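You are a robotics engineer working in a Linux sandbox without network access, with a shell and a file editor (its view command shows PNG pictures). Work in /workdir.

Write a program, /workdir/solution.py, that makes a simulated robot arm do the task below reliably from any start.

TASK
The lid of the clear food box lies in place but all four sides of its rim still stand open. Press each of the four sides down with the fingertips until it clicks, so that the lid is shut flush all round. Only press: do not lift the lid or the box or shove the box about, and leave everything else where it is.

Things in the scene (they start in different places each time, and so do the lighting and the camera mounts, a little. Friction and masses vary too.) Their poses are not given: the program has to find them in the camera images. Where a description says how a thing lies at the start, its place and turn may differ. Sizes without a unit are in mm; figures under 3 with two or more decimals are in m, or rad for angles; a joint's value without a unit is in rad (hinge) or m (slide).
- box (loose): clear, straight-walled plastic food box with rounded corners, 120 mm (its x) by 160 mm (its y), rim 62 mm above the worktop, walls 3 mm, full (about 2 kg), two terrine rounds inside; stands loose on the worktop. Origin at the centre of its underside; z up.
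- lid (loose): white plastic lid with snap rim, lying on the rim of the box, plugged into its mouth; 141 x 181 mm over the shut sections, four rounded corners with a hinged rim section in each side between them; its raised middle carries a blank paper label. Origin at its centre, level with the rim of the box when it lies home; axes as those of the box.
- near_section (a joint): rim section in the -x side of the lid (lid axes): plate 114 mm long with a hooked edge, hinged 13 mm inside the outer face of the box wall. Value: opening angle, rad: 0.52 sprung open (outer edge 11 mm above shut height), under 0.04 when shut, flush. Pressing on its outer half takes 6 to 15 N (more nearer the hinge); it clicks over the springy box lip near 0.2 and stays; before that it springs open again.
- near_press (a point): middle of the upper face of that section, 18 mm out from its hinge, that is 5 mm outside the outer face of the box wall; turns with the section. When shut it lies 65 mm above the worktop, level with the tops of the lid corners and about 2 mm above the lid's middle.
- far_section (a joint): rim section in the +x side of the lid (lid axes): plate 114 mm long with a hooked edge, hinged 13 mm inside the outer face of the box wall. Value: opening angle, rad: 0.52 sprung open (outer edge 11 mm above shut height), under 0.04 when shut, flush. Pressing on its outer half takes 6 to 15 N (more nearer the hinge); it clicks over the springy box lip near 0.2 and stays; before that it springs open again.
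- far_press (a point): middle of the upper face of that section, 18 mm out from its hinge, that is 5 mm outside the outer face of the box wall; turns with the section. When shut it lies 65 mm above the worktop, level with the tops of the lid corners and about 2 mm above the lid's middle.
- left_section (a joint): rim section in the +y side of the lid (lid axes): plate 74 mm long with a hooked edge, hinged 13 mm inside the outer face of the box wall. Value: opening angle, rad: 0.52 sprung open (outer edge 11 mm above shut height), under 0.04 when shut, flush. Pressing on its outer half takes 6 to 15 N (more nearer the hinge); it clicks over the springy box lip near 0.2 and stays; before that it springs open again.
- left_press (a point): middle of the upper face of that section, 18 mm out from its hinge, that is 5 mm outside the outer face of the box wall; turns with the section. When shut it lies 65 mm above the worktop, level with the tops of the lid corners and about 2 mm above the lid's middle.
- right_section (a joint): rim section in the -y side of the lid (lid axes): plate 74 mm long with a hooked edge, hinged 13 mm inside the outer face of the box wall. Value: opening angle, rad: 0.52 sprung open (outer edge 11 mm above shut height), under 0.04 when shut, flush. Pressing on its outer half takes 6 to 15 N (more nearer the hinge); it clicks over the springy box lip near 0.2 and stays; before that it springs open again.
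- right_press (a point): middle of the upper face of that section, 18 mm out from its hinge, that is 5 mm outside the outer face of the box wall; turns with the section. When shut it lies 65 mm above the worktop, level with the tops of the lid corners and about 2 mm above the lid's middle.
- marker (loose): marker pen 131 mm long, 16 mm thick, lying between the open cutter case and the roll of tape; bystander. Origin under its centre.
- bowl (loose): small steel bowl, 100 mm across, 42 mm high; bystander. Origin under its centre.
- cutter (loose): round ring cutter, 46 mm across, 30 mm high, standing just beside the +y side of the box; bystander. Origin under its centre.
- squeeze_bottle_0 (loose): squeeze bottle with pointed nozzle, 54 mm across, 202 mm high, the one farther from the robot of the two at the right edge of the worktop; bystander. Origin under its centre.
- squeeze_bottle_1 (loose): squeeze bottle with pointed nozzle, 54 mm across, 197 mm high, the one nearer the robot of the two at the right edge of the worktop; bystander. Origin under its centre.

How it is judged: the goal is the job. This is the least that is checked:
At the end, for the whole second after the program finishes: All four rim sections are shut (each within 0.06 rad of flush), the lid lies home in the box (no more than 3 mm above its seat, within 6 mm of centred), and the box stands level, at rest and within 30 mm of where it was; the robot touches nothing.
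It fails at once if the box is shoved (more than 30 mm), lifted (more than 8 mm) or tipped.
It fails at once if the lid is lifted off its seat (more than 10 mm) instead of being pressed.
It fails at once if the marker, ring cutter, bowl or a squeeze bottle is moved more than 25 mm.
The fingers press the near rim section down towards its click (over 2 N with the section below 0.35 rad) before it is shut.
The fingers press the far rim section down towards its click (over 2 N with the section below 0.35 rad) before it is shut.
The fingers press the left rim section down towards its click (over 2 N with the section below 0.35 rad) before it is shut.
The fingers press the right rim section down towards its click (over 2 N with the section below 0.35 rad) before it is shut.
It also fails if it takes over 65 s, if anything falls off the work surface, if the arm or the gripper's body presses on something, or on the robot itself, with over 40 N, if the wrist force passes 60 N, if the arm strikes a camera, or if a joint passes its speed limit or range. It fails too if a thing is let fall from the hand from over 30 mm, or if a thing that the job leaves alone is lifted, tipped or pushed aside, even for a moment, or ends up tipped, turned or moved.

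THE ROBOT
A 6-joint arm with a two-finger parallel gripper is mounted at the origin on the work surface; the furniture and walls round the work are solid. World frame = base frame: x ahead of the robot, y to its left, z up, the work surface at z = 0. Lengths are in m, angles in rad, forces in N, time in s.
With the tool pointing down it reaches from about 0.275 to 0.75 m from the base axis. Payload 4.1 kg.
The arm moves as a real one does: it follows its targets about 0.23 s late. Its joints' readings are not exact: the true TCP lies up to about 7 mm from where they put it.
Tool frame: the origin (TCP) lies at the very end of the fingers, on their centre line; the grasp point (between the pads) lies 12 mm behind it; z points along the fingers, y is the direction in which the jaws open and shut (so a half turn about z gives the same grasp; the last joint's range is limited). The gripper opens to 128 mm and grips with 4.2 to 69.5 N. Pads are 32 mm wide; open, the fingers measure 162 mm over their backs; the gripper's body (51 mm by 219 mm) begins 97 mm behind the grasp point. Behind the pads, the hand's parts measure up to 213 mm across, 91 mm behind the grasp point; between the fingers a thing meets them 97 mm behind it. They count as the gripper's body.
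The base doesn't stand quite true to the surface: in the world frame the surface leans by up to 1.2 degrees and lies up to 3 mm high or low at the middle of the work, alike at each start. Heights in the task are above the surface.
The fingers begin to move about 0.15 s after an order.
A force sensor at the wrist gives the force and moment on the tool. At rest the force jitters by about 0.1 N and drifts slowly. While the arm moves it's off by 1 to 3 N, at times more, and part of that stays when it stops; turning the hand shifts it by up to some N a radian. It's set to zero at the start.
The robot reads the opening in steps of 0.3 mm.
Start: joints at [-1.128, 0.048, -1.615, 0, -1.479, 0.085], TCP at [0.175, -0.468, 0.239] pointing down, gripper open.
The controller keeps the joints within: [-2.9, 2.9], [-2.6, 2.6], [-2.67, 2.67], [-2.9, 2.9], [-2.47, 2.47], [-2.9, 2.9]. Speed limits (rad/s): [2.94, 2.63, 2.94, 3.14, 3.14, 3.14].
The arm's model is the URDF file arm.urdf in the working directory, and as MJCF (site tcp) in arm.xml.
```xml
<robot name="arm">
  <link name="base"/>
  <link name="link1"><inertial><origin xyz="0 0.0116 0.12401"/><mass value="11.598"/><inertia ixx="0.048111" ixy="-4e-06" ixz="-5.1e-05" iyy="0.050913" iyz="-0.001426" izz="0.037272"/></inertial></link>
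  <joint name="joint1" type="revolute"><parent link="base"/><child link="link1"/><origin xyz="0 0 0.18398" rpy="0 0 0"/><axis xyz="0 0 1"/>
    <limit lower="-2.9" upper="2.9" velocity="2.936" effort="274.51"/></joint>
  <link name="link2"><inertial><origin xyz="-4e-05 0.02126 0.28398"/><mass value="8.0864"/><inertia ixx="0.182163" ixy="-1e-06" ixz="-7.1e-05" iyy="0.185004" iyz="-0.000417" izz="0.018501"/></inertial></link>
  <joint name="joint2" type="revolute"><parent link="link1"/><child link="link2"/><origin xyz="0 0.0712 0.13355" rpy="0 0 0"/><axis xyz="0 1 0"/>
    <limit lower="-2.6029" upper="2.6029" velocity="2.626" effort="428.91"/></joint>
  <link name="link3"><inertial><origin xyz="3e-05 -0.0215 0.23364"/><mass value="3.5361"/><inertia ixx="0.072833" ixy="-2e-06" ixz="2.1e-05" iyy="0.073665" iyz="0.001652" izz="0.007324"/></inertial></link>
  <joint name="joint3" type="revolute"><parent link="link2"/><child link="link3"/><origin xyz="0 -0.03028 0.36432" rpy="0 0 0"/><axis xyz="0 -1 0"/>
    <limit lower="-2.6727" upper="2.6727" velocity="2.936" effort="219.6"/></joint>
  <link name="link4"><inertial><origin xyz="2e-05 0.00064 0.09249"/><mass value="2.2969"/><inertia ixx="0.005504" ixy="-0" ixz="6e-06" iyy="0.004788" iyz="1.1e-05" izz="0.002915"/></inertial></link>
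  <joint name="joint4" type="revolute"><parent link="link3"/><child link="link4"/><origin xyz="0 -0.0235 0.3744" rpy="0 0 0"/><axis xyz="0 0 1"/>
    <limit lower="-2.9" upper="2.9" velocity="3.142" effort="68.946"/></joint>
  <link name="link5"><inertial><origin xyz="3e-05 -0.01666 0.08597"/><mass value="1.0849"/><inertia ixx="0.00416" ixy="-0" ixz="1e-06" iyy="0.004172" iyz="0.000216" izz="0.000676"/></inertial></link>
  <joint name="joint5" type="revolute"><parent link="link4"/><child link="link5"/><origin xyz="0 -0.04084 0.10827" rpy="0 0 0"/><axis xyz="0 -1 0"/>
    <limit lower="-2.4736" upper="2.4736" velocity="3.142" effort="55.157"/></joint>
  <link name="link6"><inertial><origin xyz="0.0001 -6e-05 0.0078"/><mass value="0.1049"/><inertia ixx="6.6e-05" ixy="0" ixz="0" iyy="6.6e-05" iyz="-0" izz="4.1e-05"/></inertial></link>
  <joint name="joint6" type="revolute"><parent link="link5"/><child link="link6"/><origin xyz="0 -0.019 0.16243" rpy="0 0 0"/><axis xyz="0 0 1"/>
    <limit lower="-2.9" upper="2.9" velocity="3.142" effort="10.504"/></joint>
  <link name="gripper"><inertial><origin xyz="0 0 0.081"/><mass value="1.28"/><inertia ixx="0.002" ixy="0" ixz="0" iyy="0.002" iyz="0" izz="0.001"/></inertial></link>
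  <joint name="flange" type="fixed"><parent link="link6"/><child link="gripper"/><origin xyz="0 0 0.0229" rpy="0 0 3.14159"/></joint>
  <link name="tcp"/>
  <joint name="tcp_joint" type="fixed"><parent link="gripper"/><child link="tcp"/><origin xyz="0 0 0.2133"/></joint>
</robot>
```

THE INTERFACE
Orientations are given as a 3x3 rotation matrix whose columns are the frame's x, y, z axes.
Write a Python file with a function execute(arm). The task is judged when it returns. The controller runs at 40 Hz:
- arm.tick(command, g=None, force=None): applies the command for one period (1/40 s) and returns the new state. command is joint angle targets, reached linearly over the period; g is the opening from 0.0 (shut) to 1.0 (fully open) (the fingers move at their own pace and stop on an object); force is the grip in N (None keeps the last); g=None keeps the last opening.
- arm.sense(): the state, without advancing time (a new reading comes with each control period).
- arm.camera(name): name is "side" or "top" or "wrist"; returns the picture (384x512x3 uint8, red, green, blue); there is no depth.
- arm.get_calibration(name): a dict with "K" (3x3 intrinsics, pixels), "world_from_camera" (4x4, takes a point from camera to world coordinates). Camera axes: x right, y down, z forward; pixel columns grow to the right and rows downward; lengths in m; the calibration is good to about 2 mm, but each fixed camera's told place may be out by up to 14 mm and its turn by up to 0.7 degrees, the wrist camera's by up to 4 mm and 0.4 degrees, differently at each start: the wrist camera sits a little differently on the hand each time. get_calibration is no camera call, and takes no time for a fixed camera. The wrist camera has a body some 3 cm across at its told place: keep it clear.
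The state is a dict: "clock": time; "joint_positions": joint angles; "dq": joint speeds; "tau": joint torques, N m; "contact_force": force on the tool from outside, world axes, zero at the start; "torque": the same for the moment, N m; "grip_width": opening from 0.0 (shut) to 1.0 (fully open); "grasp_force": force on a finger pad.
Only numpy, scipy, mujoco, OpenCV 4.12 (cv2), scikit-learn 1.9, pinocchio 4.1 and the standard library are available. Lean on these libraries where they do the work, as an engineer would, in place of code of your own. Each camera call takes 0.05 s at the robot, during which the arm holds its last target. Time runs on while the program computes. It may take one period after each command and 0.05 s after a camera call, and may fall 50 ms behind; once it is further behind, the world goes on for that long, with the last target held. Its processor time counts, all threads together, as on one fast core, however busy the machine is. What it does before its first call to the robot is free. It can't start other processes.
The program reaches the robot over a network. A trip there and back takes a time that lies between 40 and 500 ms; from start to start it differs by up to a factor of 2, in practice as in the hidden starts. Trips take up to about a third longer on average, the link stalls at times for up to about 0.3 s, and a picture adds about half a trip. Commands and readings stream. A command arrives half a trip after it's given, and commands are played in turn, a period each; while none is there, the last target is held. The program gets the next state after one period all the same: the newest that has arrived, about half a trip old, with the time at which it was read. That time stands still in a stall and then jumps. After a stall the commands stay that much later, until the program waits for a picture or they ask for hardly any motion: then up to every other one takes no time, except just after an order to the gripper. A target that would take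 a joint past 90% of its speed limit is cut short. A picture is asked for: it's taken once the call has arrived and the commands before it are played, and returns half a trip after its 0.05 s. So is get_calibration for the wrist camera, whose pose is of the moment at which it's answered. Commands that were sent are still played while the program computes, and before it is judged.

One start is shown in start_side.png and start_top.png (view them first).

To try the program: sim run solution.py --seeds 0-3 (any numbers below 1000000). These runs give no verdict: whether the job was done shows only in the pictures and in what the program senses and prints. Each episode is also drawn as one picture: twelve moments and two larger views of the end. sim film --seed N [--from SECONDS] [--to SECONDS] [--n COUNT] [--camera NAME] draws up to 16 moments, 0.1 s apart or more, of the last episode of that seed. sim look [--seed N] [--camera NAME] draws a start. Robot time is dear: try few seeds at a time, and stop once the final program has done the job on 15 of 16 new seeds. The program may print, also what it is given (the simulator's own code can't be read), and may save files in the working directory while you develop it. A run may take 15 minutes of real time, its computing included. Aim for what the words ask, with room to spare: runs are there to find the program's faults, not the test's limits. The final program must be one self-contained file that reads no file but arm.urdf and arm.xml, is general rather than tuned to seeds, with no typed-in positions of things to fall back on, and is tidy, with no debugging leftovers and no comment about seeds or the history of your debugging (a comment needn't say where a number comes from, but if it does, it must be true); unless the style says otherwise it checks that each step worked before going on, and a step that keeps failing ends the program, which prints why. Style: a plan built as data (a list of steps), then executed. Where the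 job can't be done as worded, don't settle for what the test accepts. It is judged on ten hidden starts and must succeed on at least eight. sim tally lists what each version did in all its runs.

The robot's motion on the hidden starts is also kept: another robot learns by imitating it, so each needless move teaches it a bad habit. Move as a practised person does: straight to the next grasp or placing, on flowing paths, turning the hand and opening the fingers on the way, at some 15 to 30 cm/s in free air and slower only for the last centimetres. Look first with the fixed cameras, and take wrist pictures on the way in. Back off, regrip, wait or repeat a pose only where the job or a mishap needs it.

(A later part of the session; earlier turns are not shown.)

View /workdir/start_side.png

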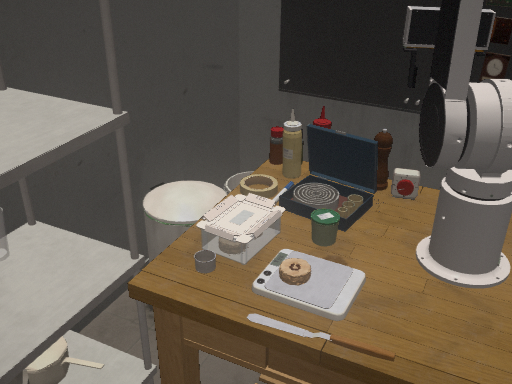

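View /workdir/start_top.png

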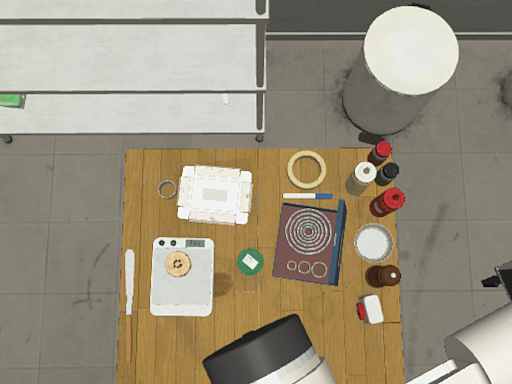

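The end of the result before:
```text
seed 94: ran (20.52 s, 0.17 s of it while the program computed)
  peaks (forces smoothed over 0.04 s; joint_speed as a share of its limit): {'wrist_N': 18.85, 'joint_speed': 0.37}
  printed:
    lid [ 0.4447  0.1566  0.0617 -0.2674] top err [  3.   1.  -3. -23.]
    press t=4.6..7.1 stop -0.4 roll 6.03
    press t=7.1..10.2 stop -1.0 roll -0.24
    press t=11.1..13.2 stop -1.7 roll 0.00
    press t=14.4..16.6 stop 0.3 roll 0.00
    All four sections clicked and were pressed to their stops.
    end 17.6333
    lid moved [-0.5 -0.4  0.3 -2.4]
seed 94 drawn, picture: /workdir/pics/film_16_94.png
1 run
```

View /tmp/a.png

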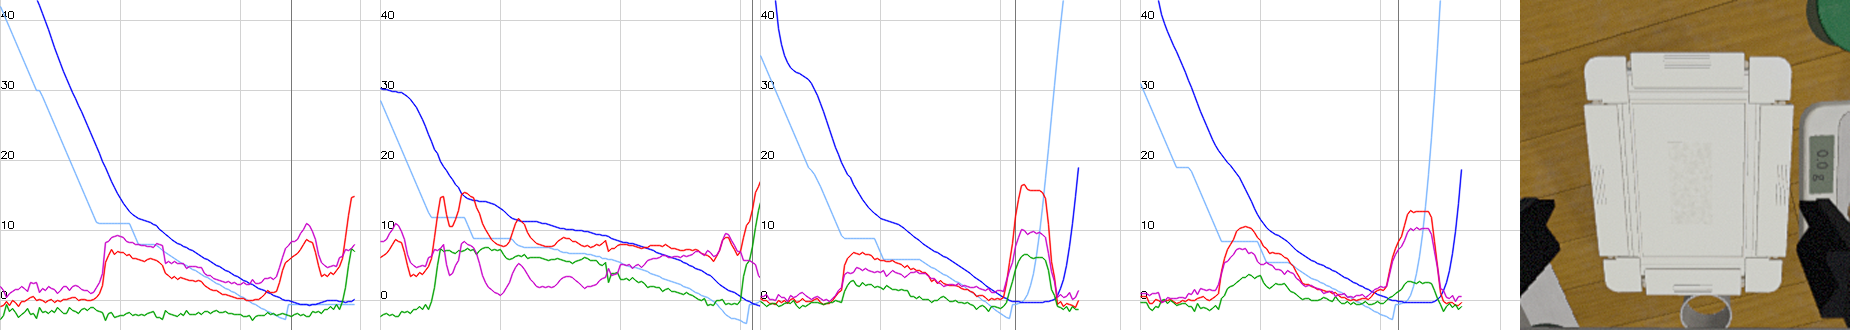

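```bash
cd /workdir; sim run solution.py --seeds 1000-1003
```

```text
seed 1000: ran (17.71 s, 0.14 s of it while the program computed)
  peaks (forces smoothed over 0.04 s; joint_speed as a share of its limit): {'wrist_N': 18.58, 'joint_speed': 0.26}
  printed:
    All four sections clicked and were pressed to their stops.
seed 1001: ran (17.44 s, 0.15 s of it while the program computed)
  peaks (forces smoothed over 0.04 s; joint_speed as a share of its limit): {'wrist_N': 21.67, 'joint_speed': 0.24}
  printed:
    All four sections clicked and were pressed to their stops.
seed 1002: ran (17.59 s, 0.12 s of it while the program computed)
  peaks (forces smoothed over 0.04 s; joint_speed as a share of its limit): {'wrist_N': 18.19, 'joint_speed': 0.31}
  printed:
    All four sections clicked and were pressed to their stops.
seed 1003: ran (17.46 s, 0.15 s of it while the program computed)
  peaks (forces smoothed over 0.04 s; joint_speed as a share of its limit): {'wrist_N': 18.44, 'joint_speed': 0.29}
  printed:
    All four sections clicked and were pressed to their stops.
seed 1000 drawn, picture: /workdir/pics/film_20_1000.png
seed 1001 drawn, picture: /workdir/pics/film_20_1001.png
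seed 1002 drawn, picture: /workdir/pics/film_20_1002.png
seed 1003 drawn, picture: /workdir/pics/film_20_1003.png
4 run
```

View /workdir/pics/film_20_1000.png

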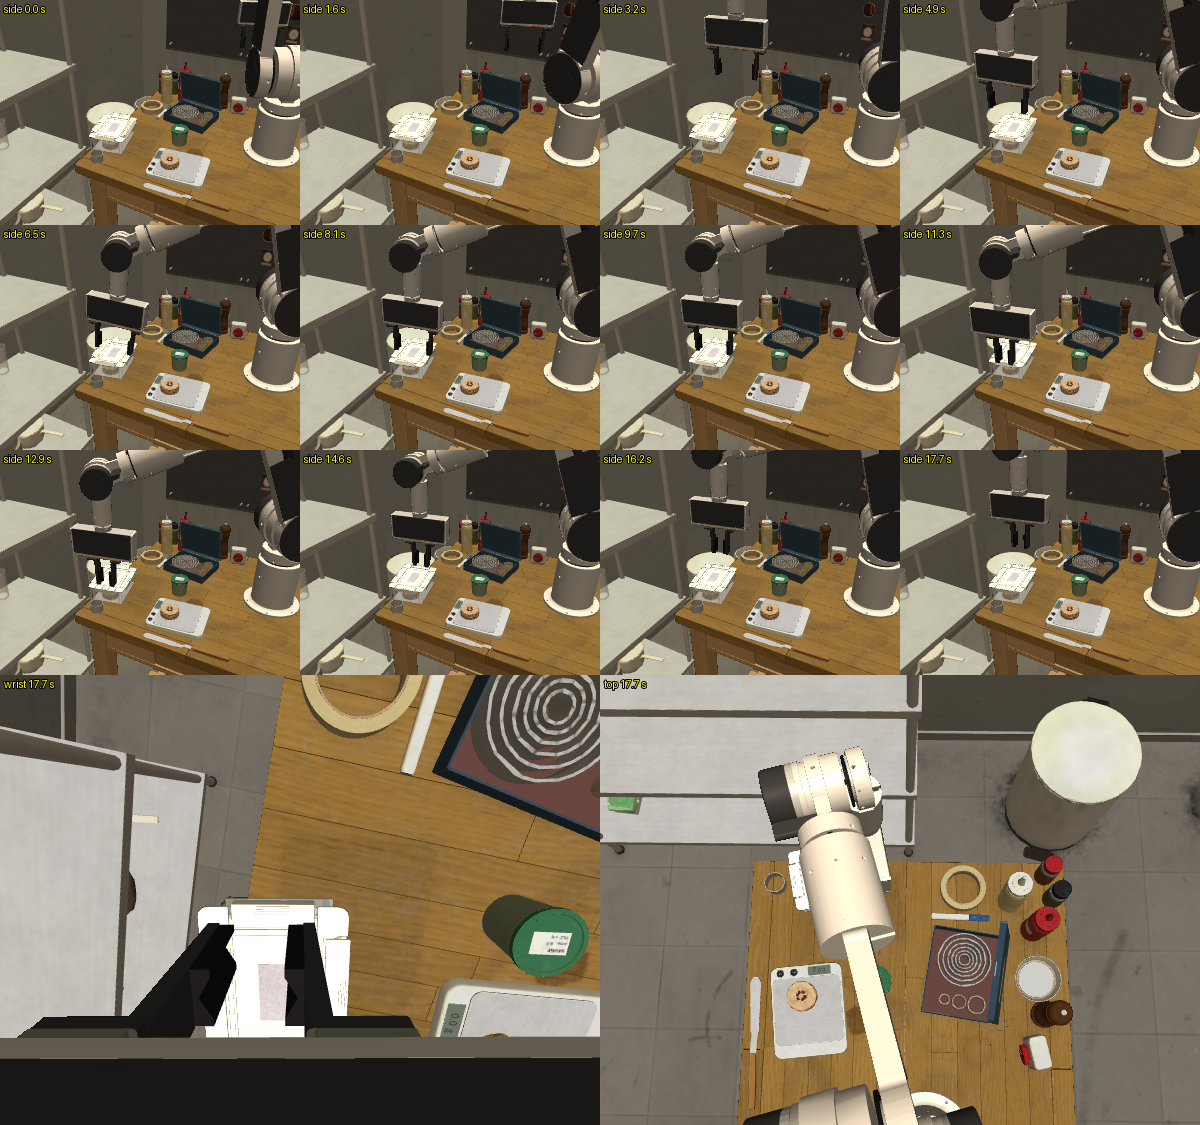

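```bash
cd /workdir; cat > dev/ends.py <<'E'
import sys,subprocess,cv2,numpy as np
T=[]
for s in range(int(sys.argv[1]),int(sys.argv[2])+1):
    pr=[]
    for a,b in (('0','0.05'),('99','99')):
        o=subprocess.run(['sim','film','--seed',str(s),'--from',a,'--to',b,'--n','1','--camera','side'],capture_output=True,text=True)
        if 'picture' not in o.stdout: print(o.stdout,o.stderr);sys.exit()
        pr.append(cv2.imread(o.stdout.split()[-1]))
    k=pr[0].shape[1]/512;print(s,pr[0].shape)
    T.append(np.vstack([cv2.resize(p[int(165*k):int(290*k),int(140*k):int(310*k)],(476,350),interpolation=cv2.INTER_CUBIC) for p in pr]))
cv2.imwrite('/tmp/e.png',np.vstack([np.hstack(T[i:i+4]) for i in range(0,len(T),4)]))
E
python3 dev/ends.py 1000 1003
```

```text
1000 (450, 1200, 3)
1001 (450, 1200, 3)
1002 (450, 1200, 3)
1003 (450, 1200, 3)
```

```bash
cd /workdir; sed -i 's#k=pr\[0\].shape\[1\]/512;print(s,pr\[0\].shape)#k=pr[0].shape[0]/384#' dev/ends.py; python3 dev/ends.py 1000 1003
```

View /tmp/e.png

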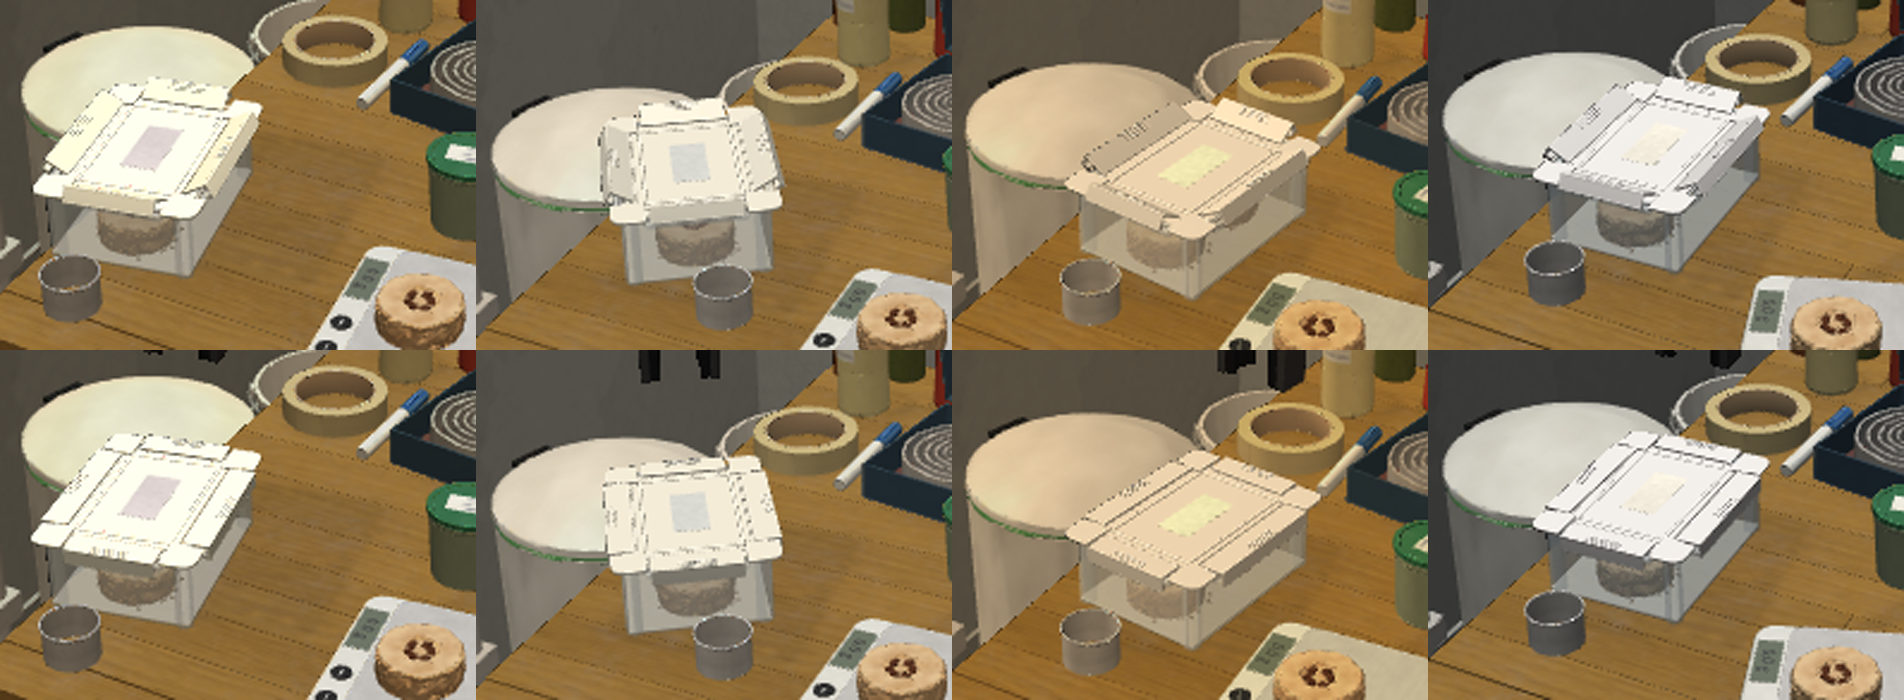

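```bash
cd /workdir; sim run solution.py --seeds 1004-1009 | grep -v drawn; python3 - <<'E'
s=open('dev/ends.py').read().replace("T[i:i+4]) for i in range(0,len(T),4)","T[i:i+3]) for i in range(0,len(T),3)");open('dev/ends.py','w').write(s)
E
python3 dev/ends.py 1004 1009
```

View /tmp/e.png

```text
seed 1004: ran (17.03 s, 0.09 s of it while the program computed)
  peaks (forces smoothed over 0.04 s; joint_speed as a share of its limit): {'wrist_N': 22.99, 'joint_speed': 0.35}
  printed:
    All four sections clicked and were pressed to their stops.
seed 1005: ran (16.74 s, 0.15 s of it while the program computed)
  peaks (forces smoothed over 0.04 s; joint_speed as a share of its limit): {'wrist_N': 17.86, 'joint_speed': 0.33}
  printed:
    All four sections clicked and were pressed to their stops.
seed 1006: ran (17.02 s, 0.16 s of it while the program computed)
  peaks (forces smoothed over 0.04 s; joint_speed as a share of its limit): {'wrist_N': 17.6, 'joint_speed': 0.36}
  printed:
    All four sections clicked and were pressed to their stops.
seed 1007: ran (17.47 s, 0.17 s of it while the program computed)
  peaks (forces smoothed over 0.04 s; joint_speed as a share of its limit): {'wrist_N': 20.21, 'joint_speed': 0.29}
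  printed:
    All four sections clicked and were pressed to their stops.
seed 1008: ran (17.03 s, 0.13 s of it while the program computed)
  peaks (forces smoothed over 0.04 s; joint_speed as a share of its limit): {'wrist_N': 20.01, 'joint_speed': 0.32}
  printed:
    All four sections clicked and were pressed to their stops.
seed 1009: ran (17.32 s, 0.07 s of it while the program computed)
  peaks (forces smoothed over 0.04 s; joint_speed as a share of its limit): {'wrist_N': 17.89, 'joint_speed': 0.25}
  printed:
    All four sections clicked and were pressed to their stops.
6 run
```

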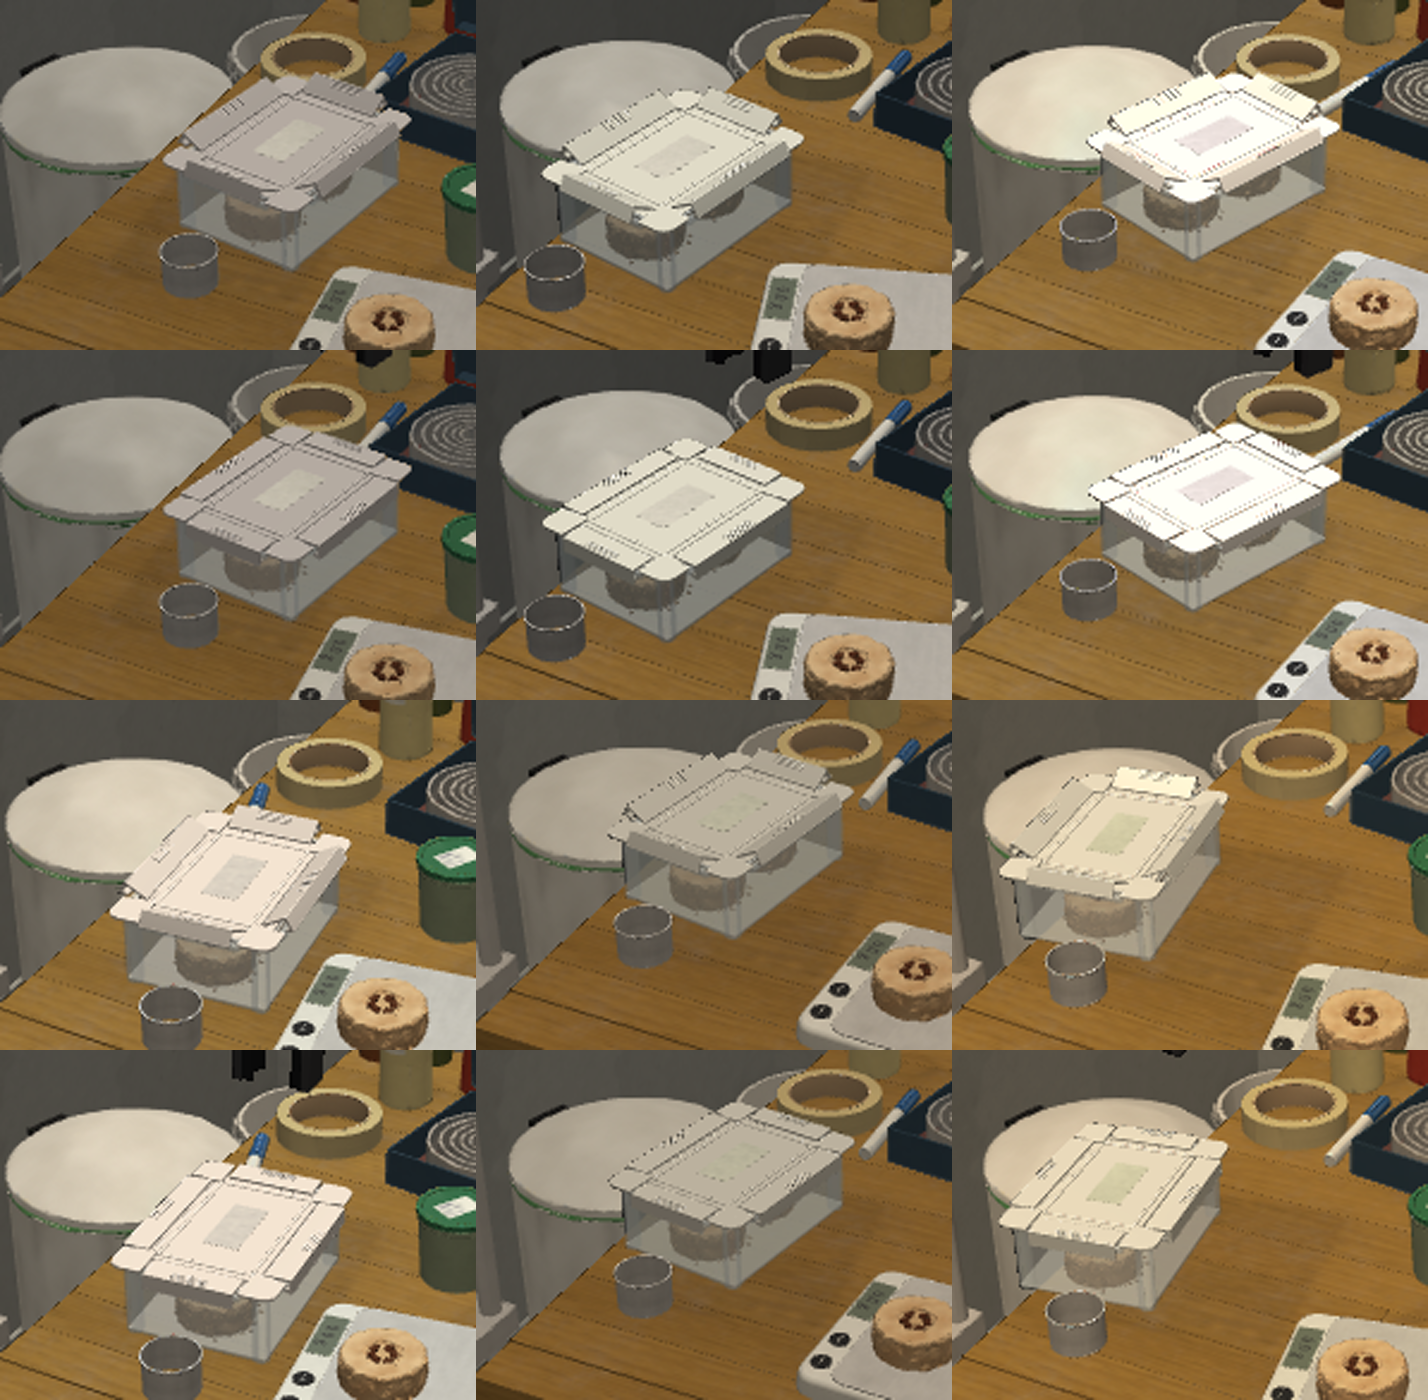

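```bash
cd /workdir; sim run solution.py --seeds 1010-1015 | grep -v drawn; python3 dev/ends.py 1010 1015; sim tally; sed -n '1,70p;460,500p' solution.py
```

View /tmp/e.png

```text
seed 1010: ran (16.75 s, 0.12 s of it while the program computed)
  peaks (forces smoothed over 0.04 s; joint_speed as a share of its limit): {'wrist_N': 17.97, 'joint_speed': 0.25}
  printed:
    All four sections clicked and were pressed to their stops.
seed 1011: ran (17.37 s, 0.18 s of it while the program computed)
  peaks (forces smoothed over 0.04 s; joint_speed as a share of its limit): {'wrist_N': 18.13, 'joint_speed': 0.28}
  printed:
    All four sections clicked and were pressed to their stops.
seed 1012: ran (17.98 s, 0.18 s of it while the program computed)
  peaks (forces smoothed over 0.04 s; joint_speed as a share of its limit): {'wrist_N': 19.59, 'joint_speed': 0.27}
  printed:
    All four sections clicked and were pressed to their stops.
seed 1013: ran (17.34 s, 0.16 s of it while the program computed)
  peaks (forces smoothed over 0.04 s; joint_speed as a share of its limit): {'wrist_N': 19.05, 'joint_speed': 0.26}
  printed:
    All four sections clicked and were pressed to their stops.
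seed 1014: ran (17.14 s, 0.2 s of it while the program computed)
  peaks (forces smoothed over 0.04 s; joint_speed as a share of its limit): {'wrist_N': 18.5, 'joint_speed': 0.29}
  printed:
    All four sections clicked and were pressed to their stops.
seed 1015: ran (17.84 s, 0.16 s of it while the program computed)
  peaks (forces smoothed over 0.04 s; joint_speed as a share of its limit): {'wrist_N': 23.07, 'joint_speed': 0.3}
  printed:
    All four sections clicked and were pressed to their stops.
6 run
version 1, dev/probe.py: 2 runs, on seeds 0-1; peak wrist force 0 N, highest fall 0 mm, largest shift of a thing to be left alone 0 mm
version 2, dev/hover.py: 2 runs, on seeds 2,11; peak wrist force 1 N, highest fall 0 mm, largest shift of a thing to be left alone 0 mm
version 3, dev/press.py: 1 runs, on seeds 11; peak wrist force 49 N, highest fall 0 mm, largest shift of a thing to be left alone 2 mm
version 4, dev/press2.py: 1 runs, on seeds 11; peak wrist force 21 N, highest fall 0 mm, largest shift of a thing to be left alone 1 mm
version 5, dev/logged.py: 2 runs, on seeds 2,50; peak wrist force 21 N, highest fall 0 mm, largest shift of a thing to be left alone 0 mm
version 6, dev/logged.py: 2 runs, on seeds 11,50; peak wrist force 17 N, highest fall 0 mm, largest shift of a thing to be left alone 3 mm
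version 7, dev/logged.py: 4 runs, on seeds 14,60,87,99; peak wrist force 20 N, highest fall 0 mm, largest shift of a thing to be left alone 1 mm
version 8, dev/logged.py: 1 runs, on seeds 89; peak wrist force 16 N, highest fall 0 mm, largest shift of a thing to be left alone 1 mm
version 9, dev/logged.py: 1 runs, on seeds 94; peak wrist force 19 N, highest fall 0 mm, largest shift of a thing to be left alone 0 mm
version 10, solution.py as it stands: 16 runs, on seeds 1000-1015; peak wrist force 23 N, highest fall 0 mm, largest shift of a thing to be left alone 1 mm
"""Shut the four rim sections of a food box lid by pressing them with the fingertips.

The top camera finds the lid and a wrist picture on the way in refines its pose.
The box may overhang the worktop's far edge, so the long sections are pressed with
spread fingers: one shuts the nearer section and stays on it, holding the box flat,
while the hand rolls the other down on the farther one. Both fingers then press each
short section. Every press is felt through: the click first, then the hard stop.
"""
from collections import deque
from dataclasses import dataclass

import cv2
import mujoco
import numpy as np
from scipy.interpolate import BPoly
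from scipy.optimize import least_squares
from scipy.spatial.transform import Rotation

# Robot
DT = 1 / 40
UP = np.array([0.0, 0.0, 1.0])
FULL_OPENING = 0.128
GRIP_FORCE = 15.0
SENSOR_TO_TCP = 0.2362
MAX_REACH = 0.75
JOINT_LIMITS = np.array([2.9, 2.6, 2.67, 2.9, 2.47, 2.9])

# Lid, in its own axes, with the origin level with the shut sections
SHUT_HEIGHT = 0.065
LID_HALF_SIZE = np.array([0.0705, 0.0905])
CORNER_OUTER = np.array([0.067, 0.087])
CORNER_INNER = np.array([0.0395, 0.0595])
CORNER_RADIUS = 0.011
OPEN_RISE = 0.012           # of an open section's outer edge
OUTWARD_SWING = 0.27        # that edge's outward travel per unit of descent
EDGE_LEVER = 0.069          # from the centre to where a long section meets the finger

# Free motion
SPEED = 0.28
ACCELERATION = 0.6
TRANSIT_HEIGHT = 0.29       # draws the path well over the bottles
VIEW_HEIGHT = 0.085         # fingertips above the lid
HOP_HEIGHT = 0.025
SMOOTHING = np.hanning(11)[1:-1] / np.hanning(11).sum()

# Pressing. The arm lags and is stiff, so the force is bounded by limiting the
# lead: how far the target may run ahead of the measured fingertip.
PRESS_SPEED = 0.02
PRESS_LEAD = 0.0065
CREEP_LEAD = 0.0012
CREEP_LEAD_PER_NEWTON = 6e-5        # the arm gives about this much
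CREEP_LEAD_PER_SECOND = 3e-4
HOLD_LEAD = 0.0003
ROLL_LEAD = 0.0145          # of the first finger over the second
QUICK_STROKE = 0.008        # below the first touch; the rest is crept
MIN_CLICK_STROKE = 0.0065
TOUCH_FORCE = 2.0
MIN_CLICK_FORCE = 3.0
STOP_FORCE_RISE = 5.0
MAX_FORCE = 22.0
SEEN_HEIGHT_TOLERANCE = 0.009
FELT_HEIGHT_TOLERANCE = 0.005
PRESS_TIMEOUT = 9.0
ATTEMPTS = 3


class StepFailed(Exception):
    """A step did not have its intended effect."""




@dataclass
class Withdraw:
    name: str

    def run(self, job, retry):
        hand = job.hand
        hand.glide([np.append(hand.position[:2], job.view_point()[2])], hand.yaw)
        hand.settle(0.01)


PLAN = [
    FindLid("find the lid"),
    Approach("move over the lid"),
    MeasureLid("measure the lid"),
    PressLongSections("press the near and far sections", opening=0.114),
    PressShortSection("press the left section", "left", place=(0.0, 0.087), opening=0.034),
    PressShortSection("press the right section", "right", place=(0.0, -0.087), opening=0.034),
    Withdraw("lift the hand clear"),
]


def execute(arm):
    job = Job(arm)
    for step in PLAN:
        for attempt in range(ATTEMPTS):
            try:
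                step.run(job, retry=attempt > 0)
                break
            except StepFailed as failure:
                print(f"Could not {step.name}: {failure}")
        else:
            print(f"Giving up after {ATTEMPTS} attempts to {step.name}.")
            if isinstance(step, (PressLongSections, PressShortSection)):
                PLAN[-1].run(job, retry=False)
            return
    print("All four sections clicked and were pressed to their stops.")
```

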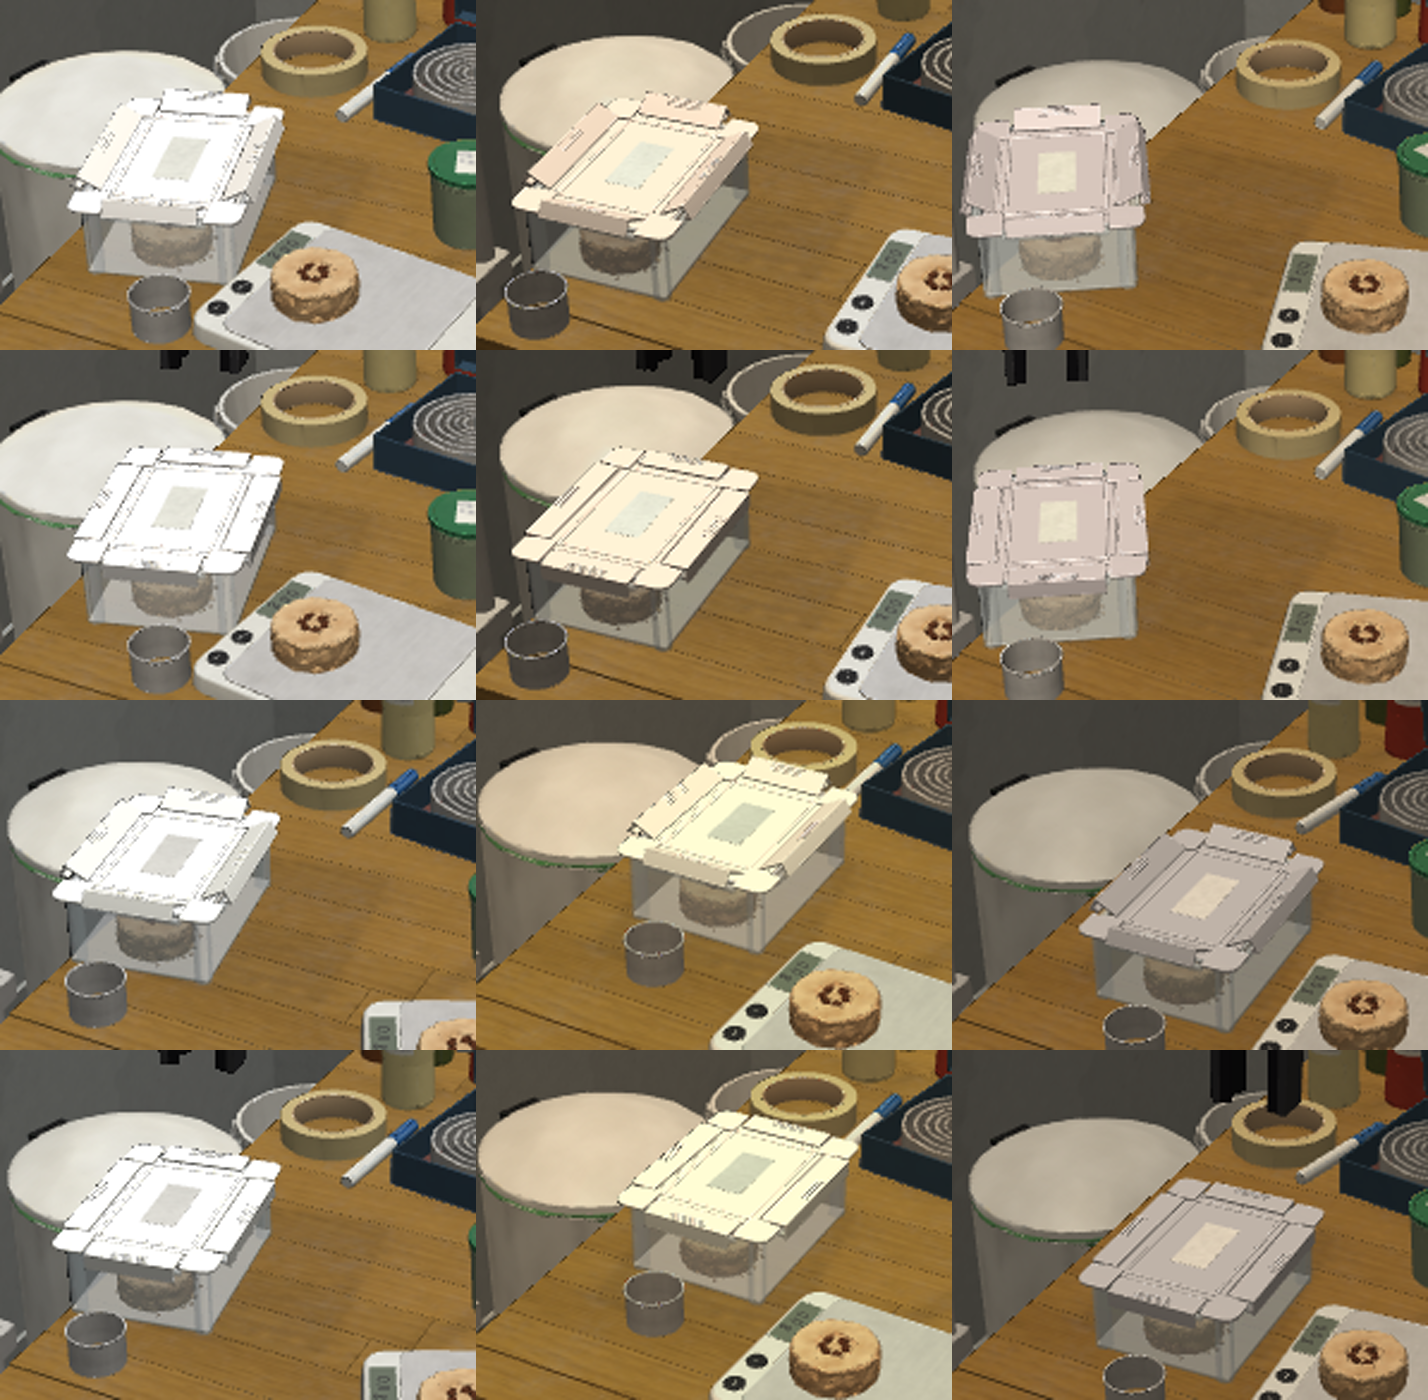

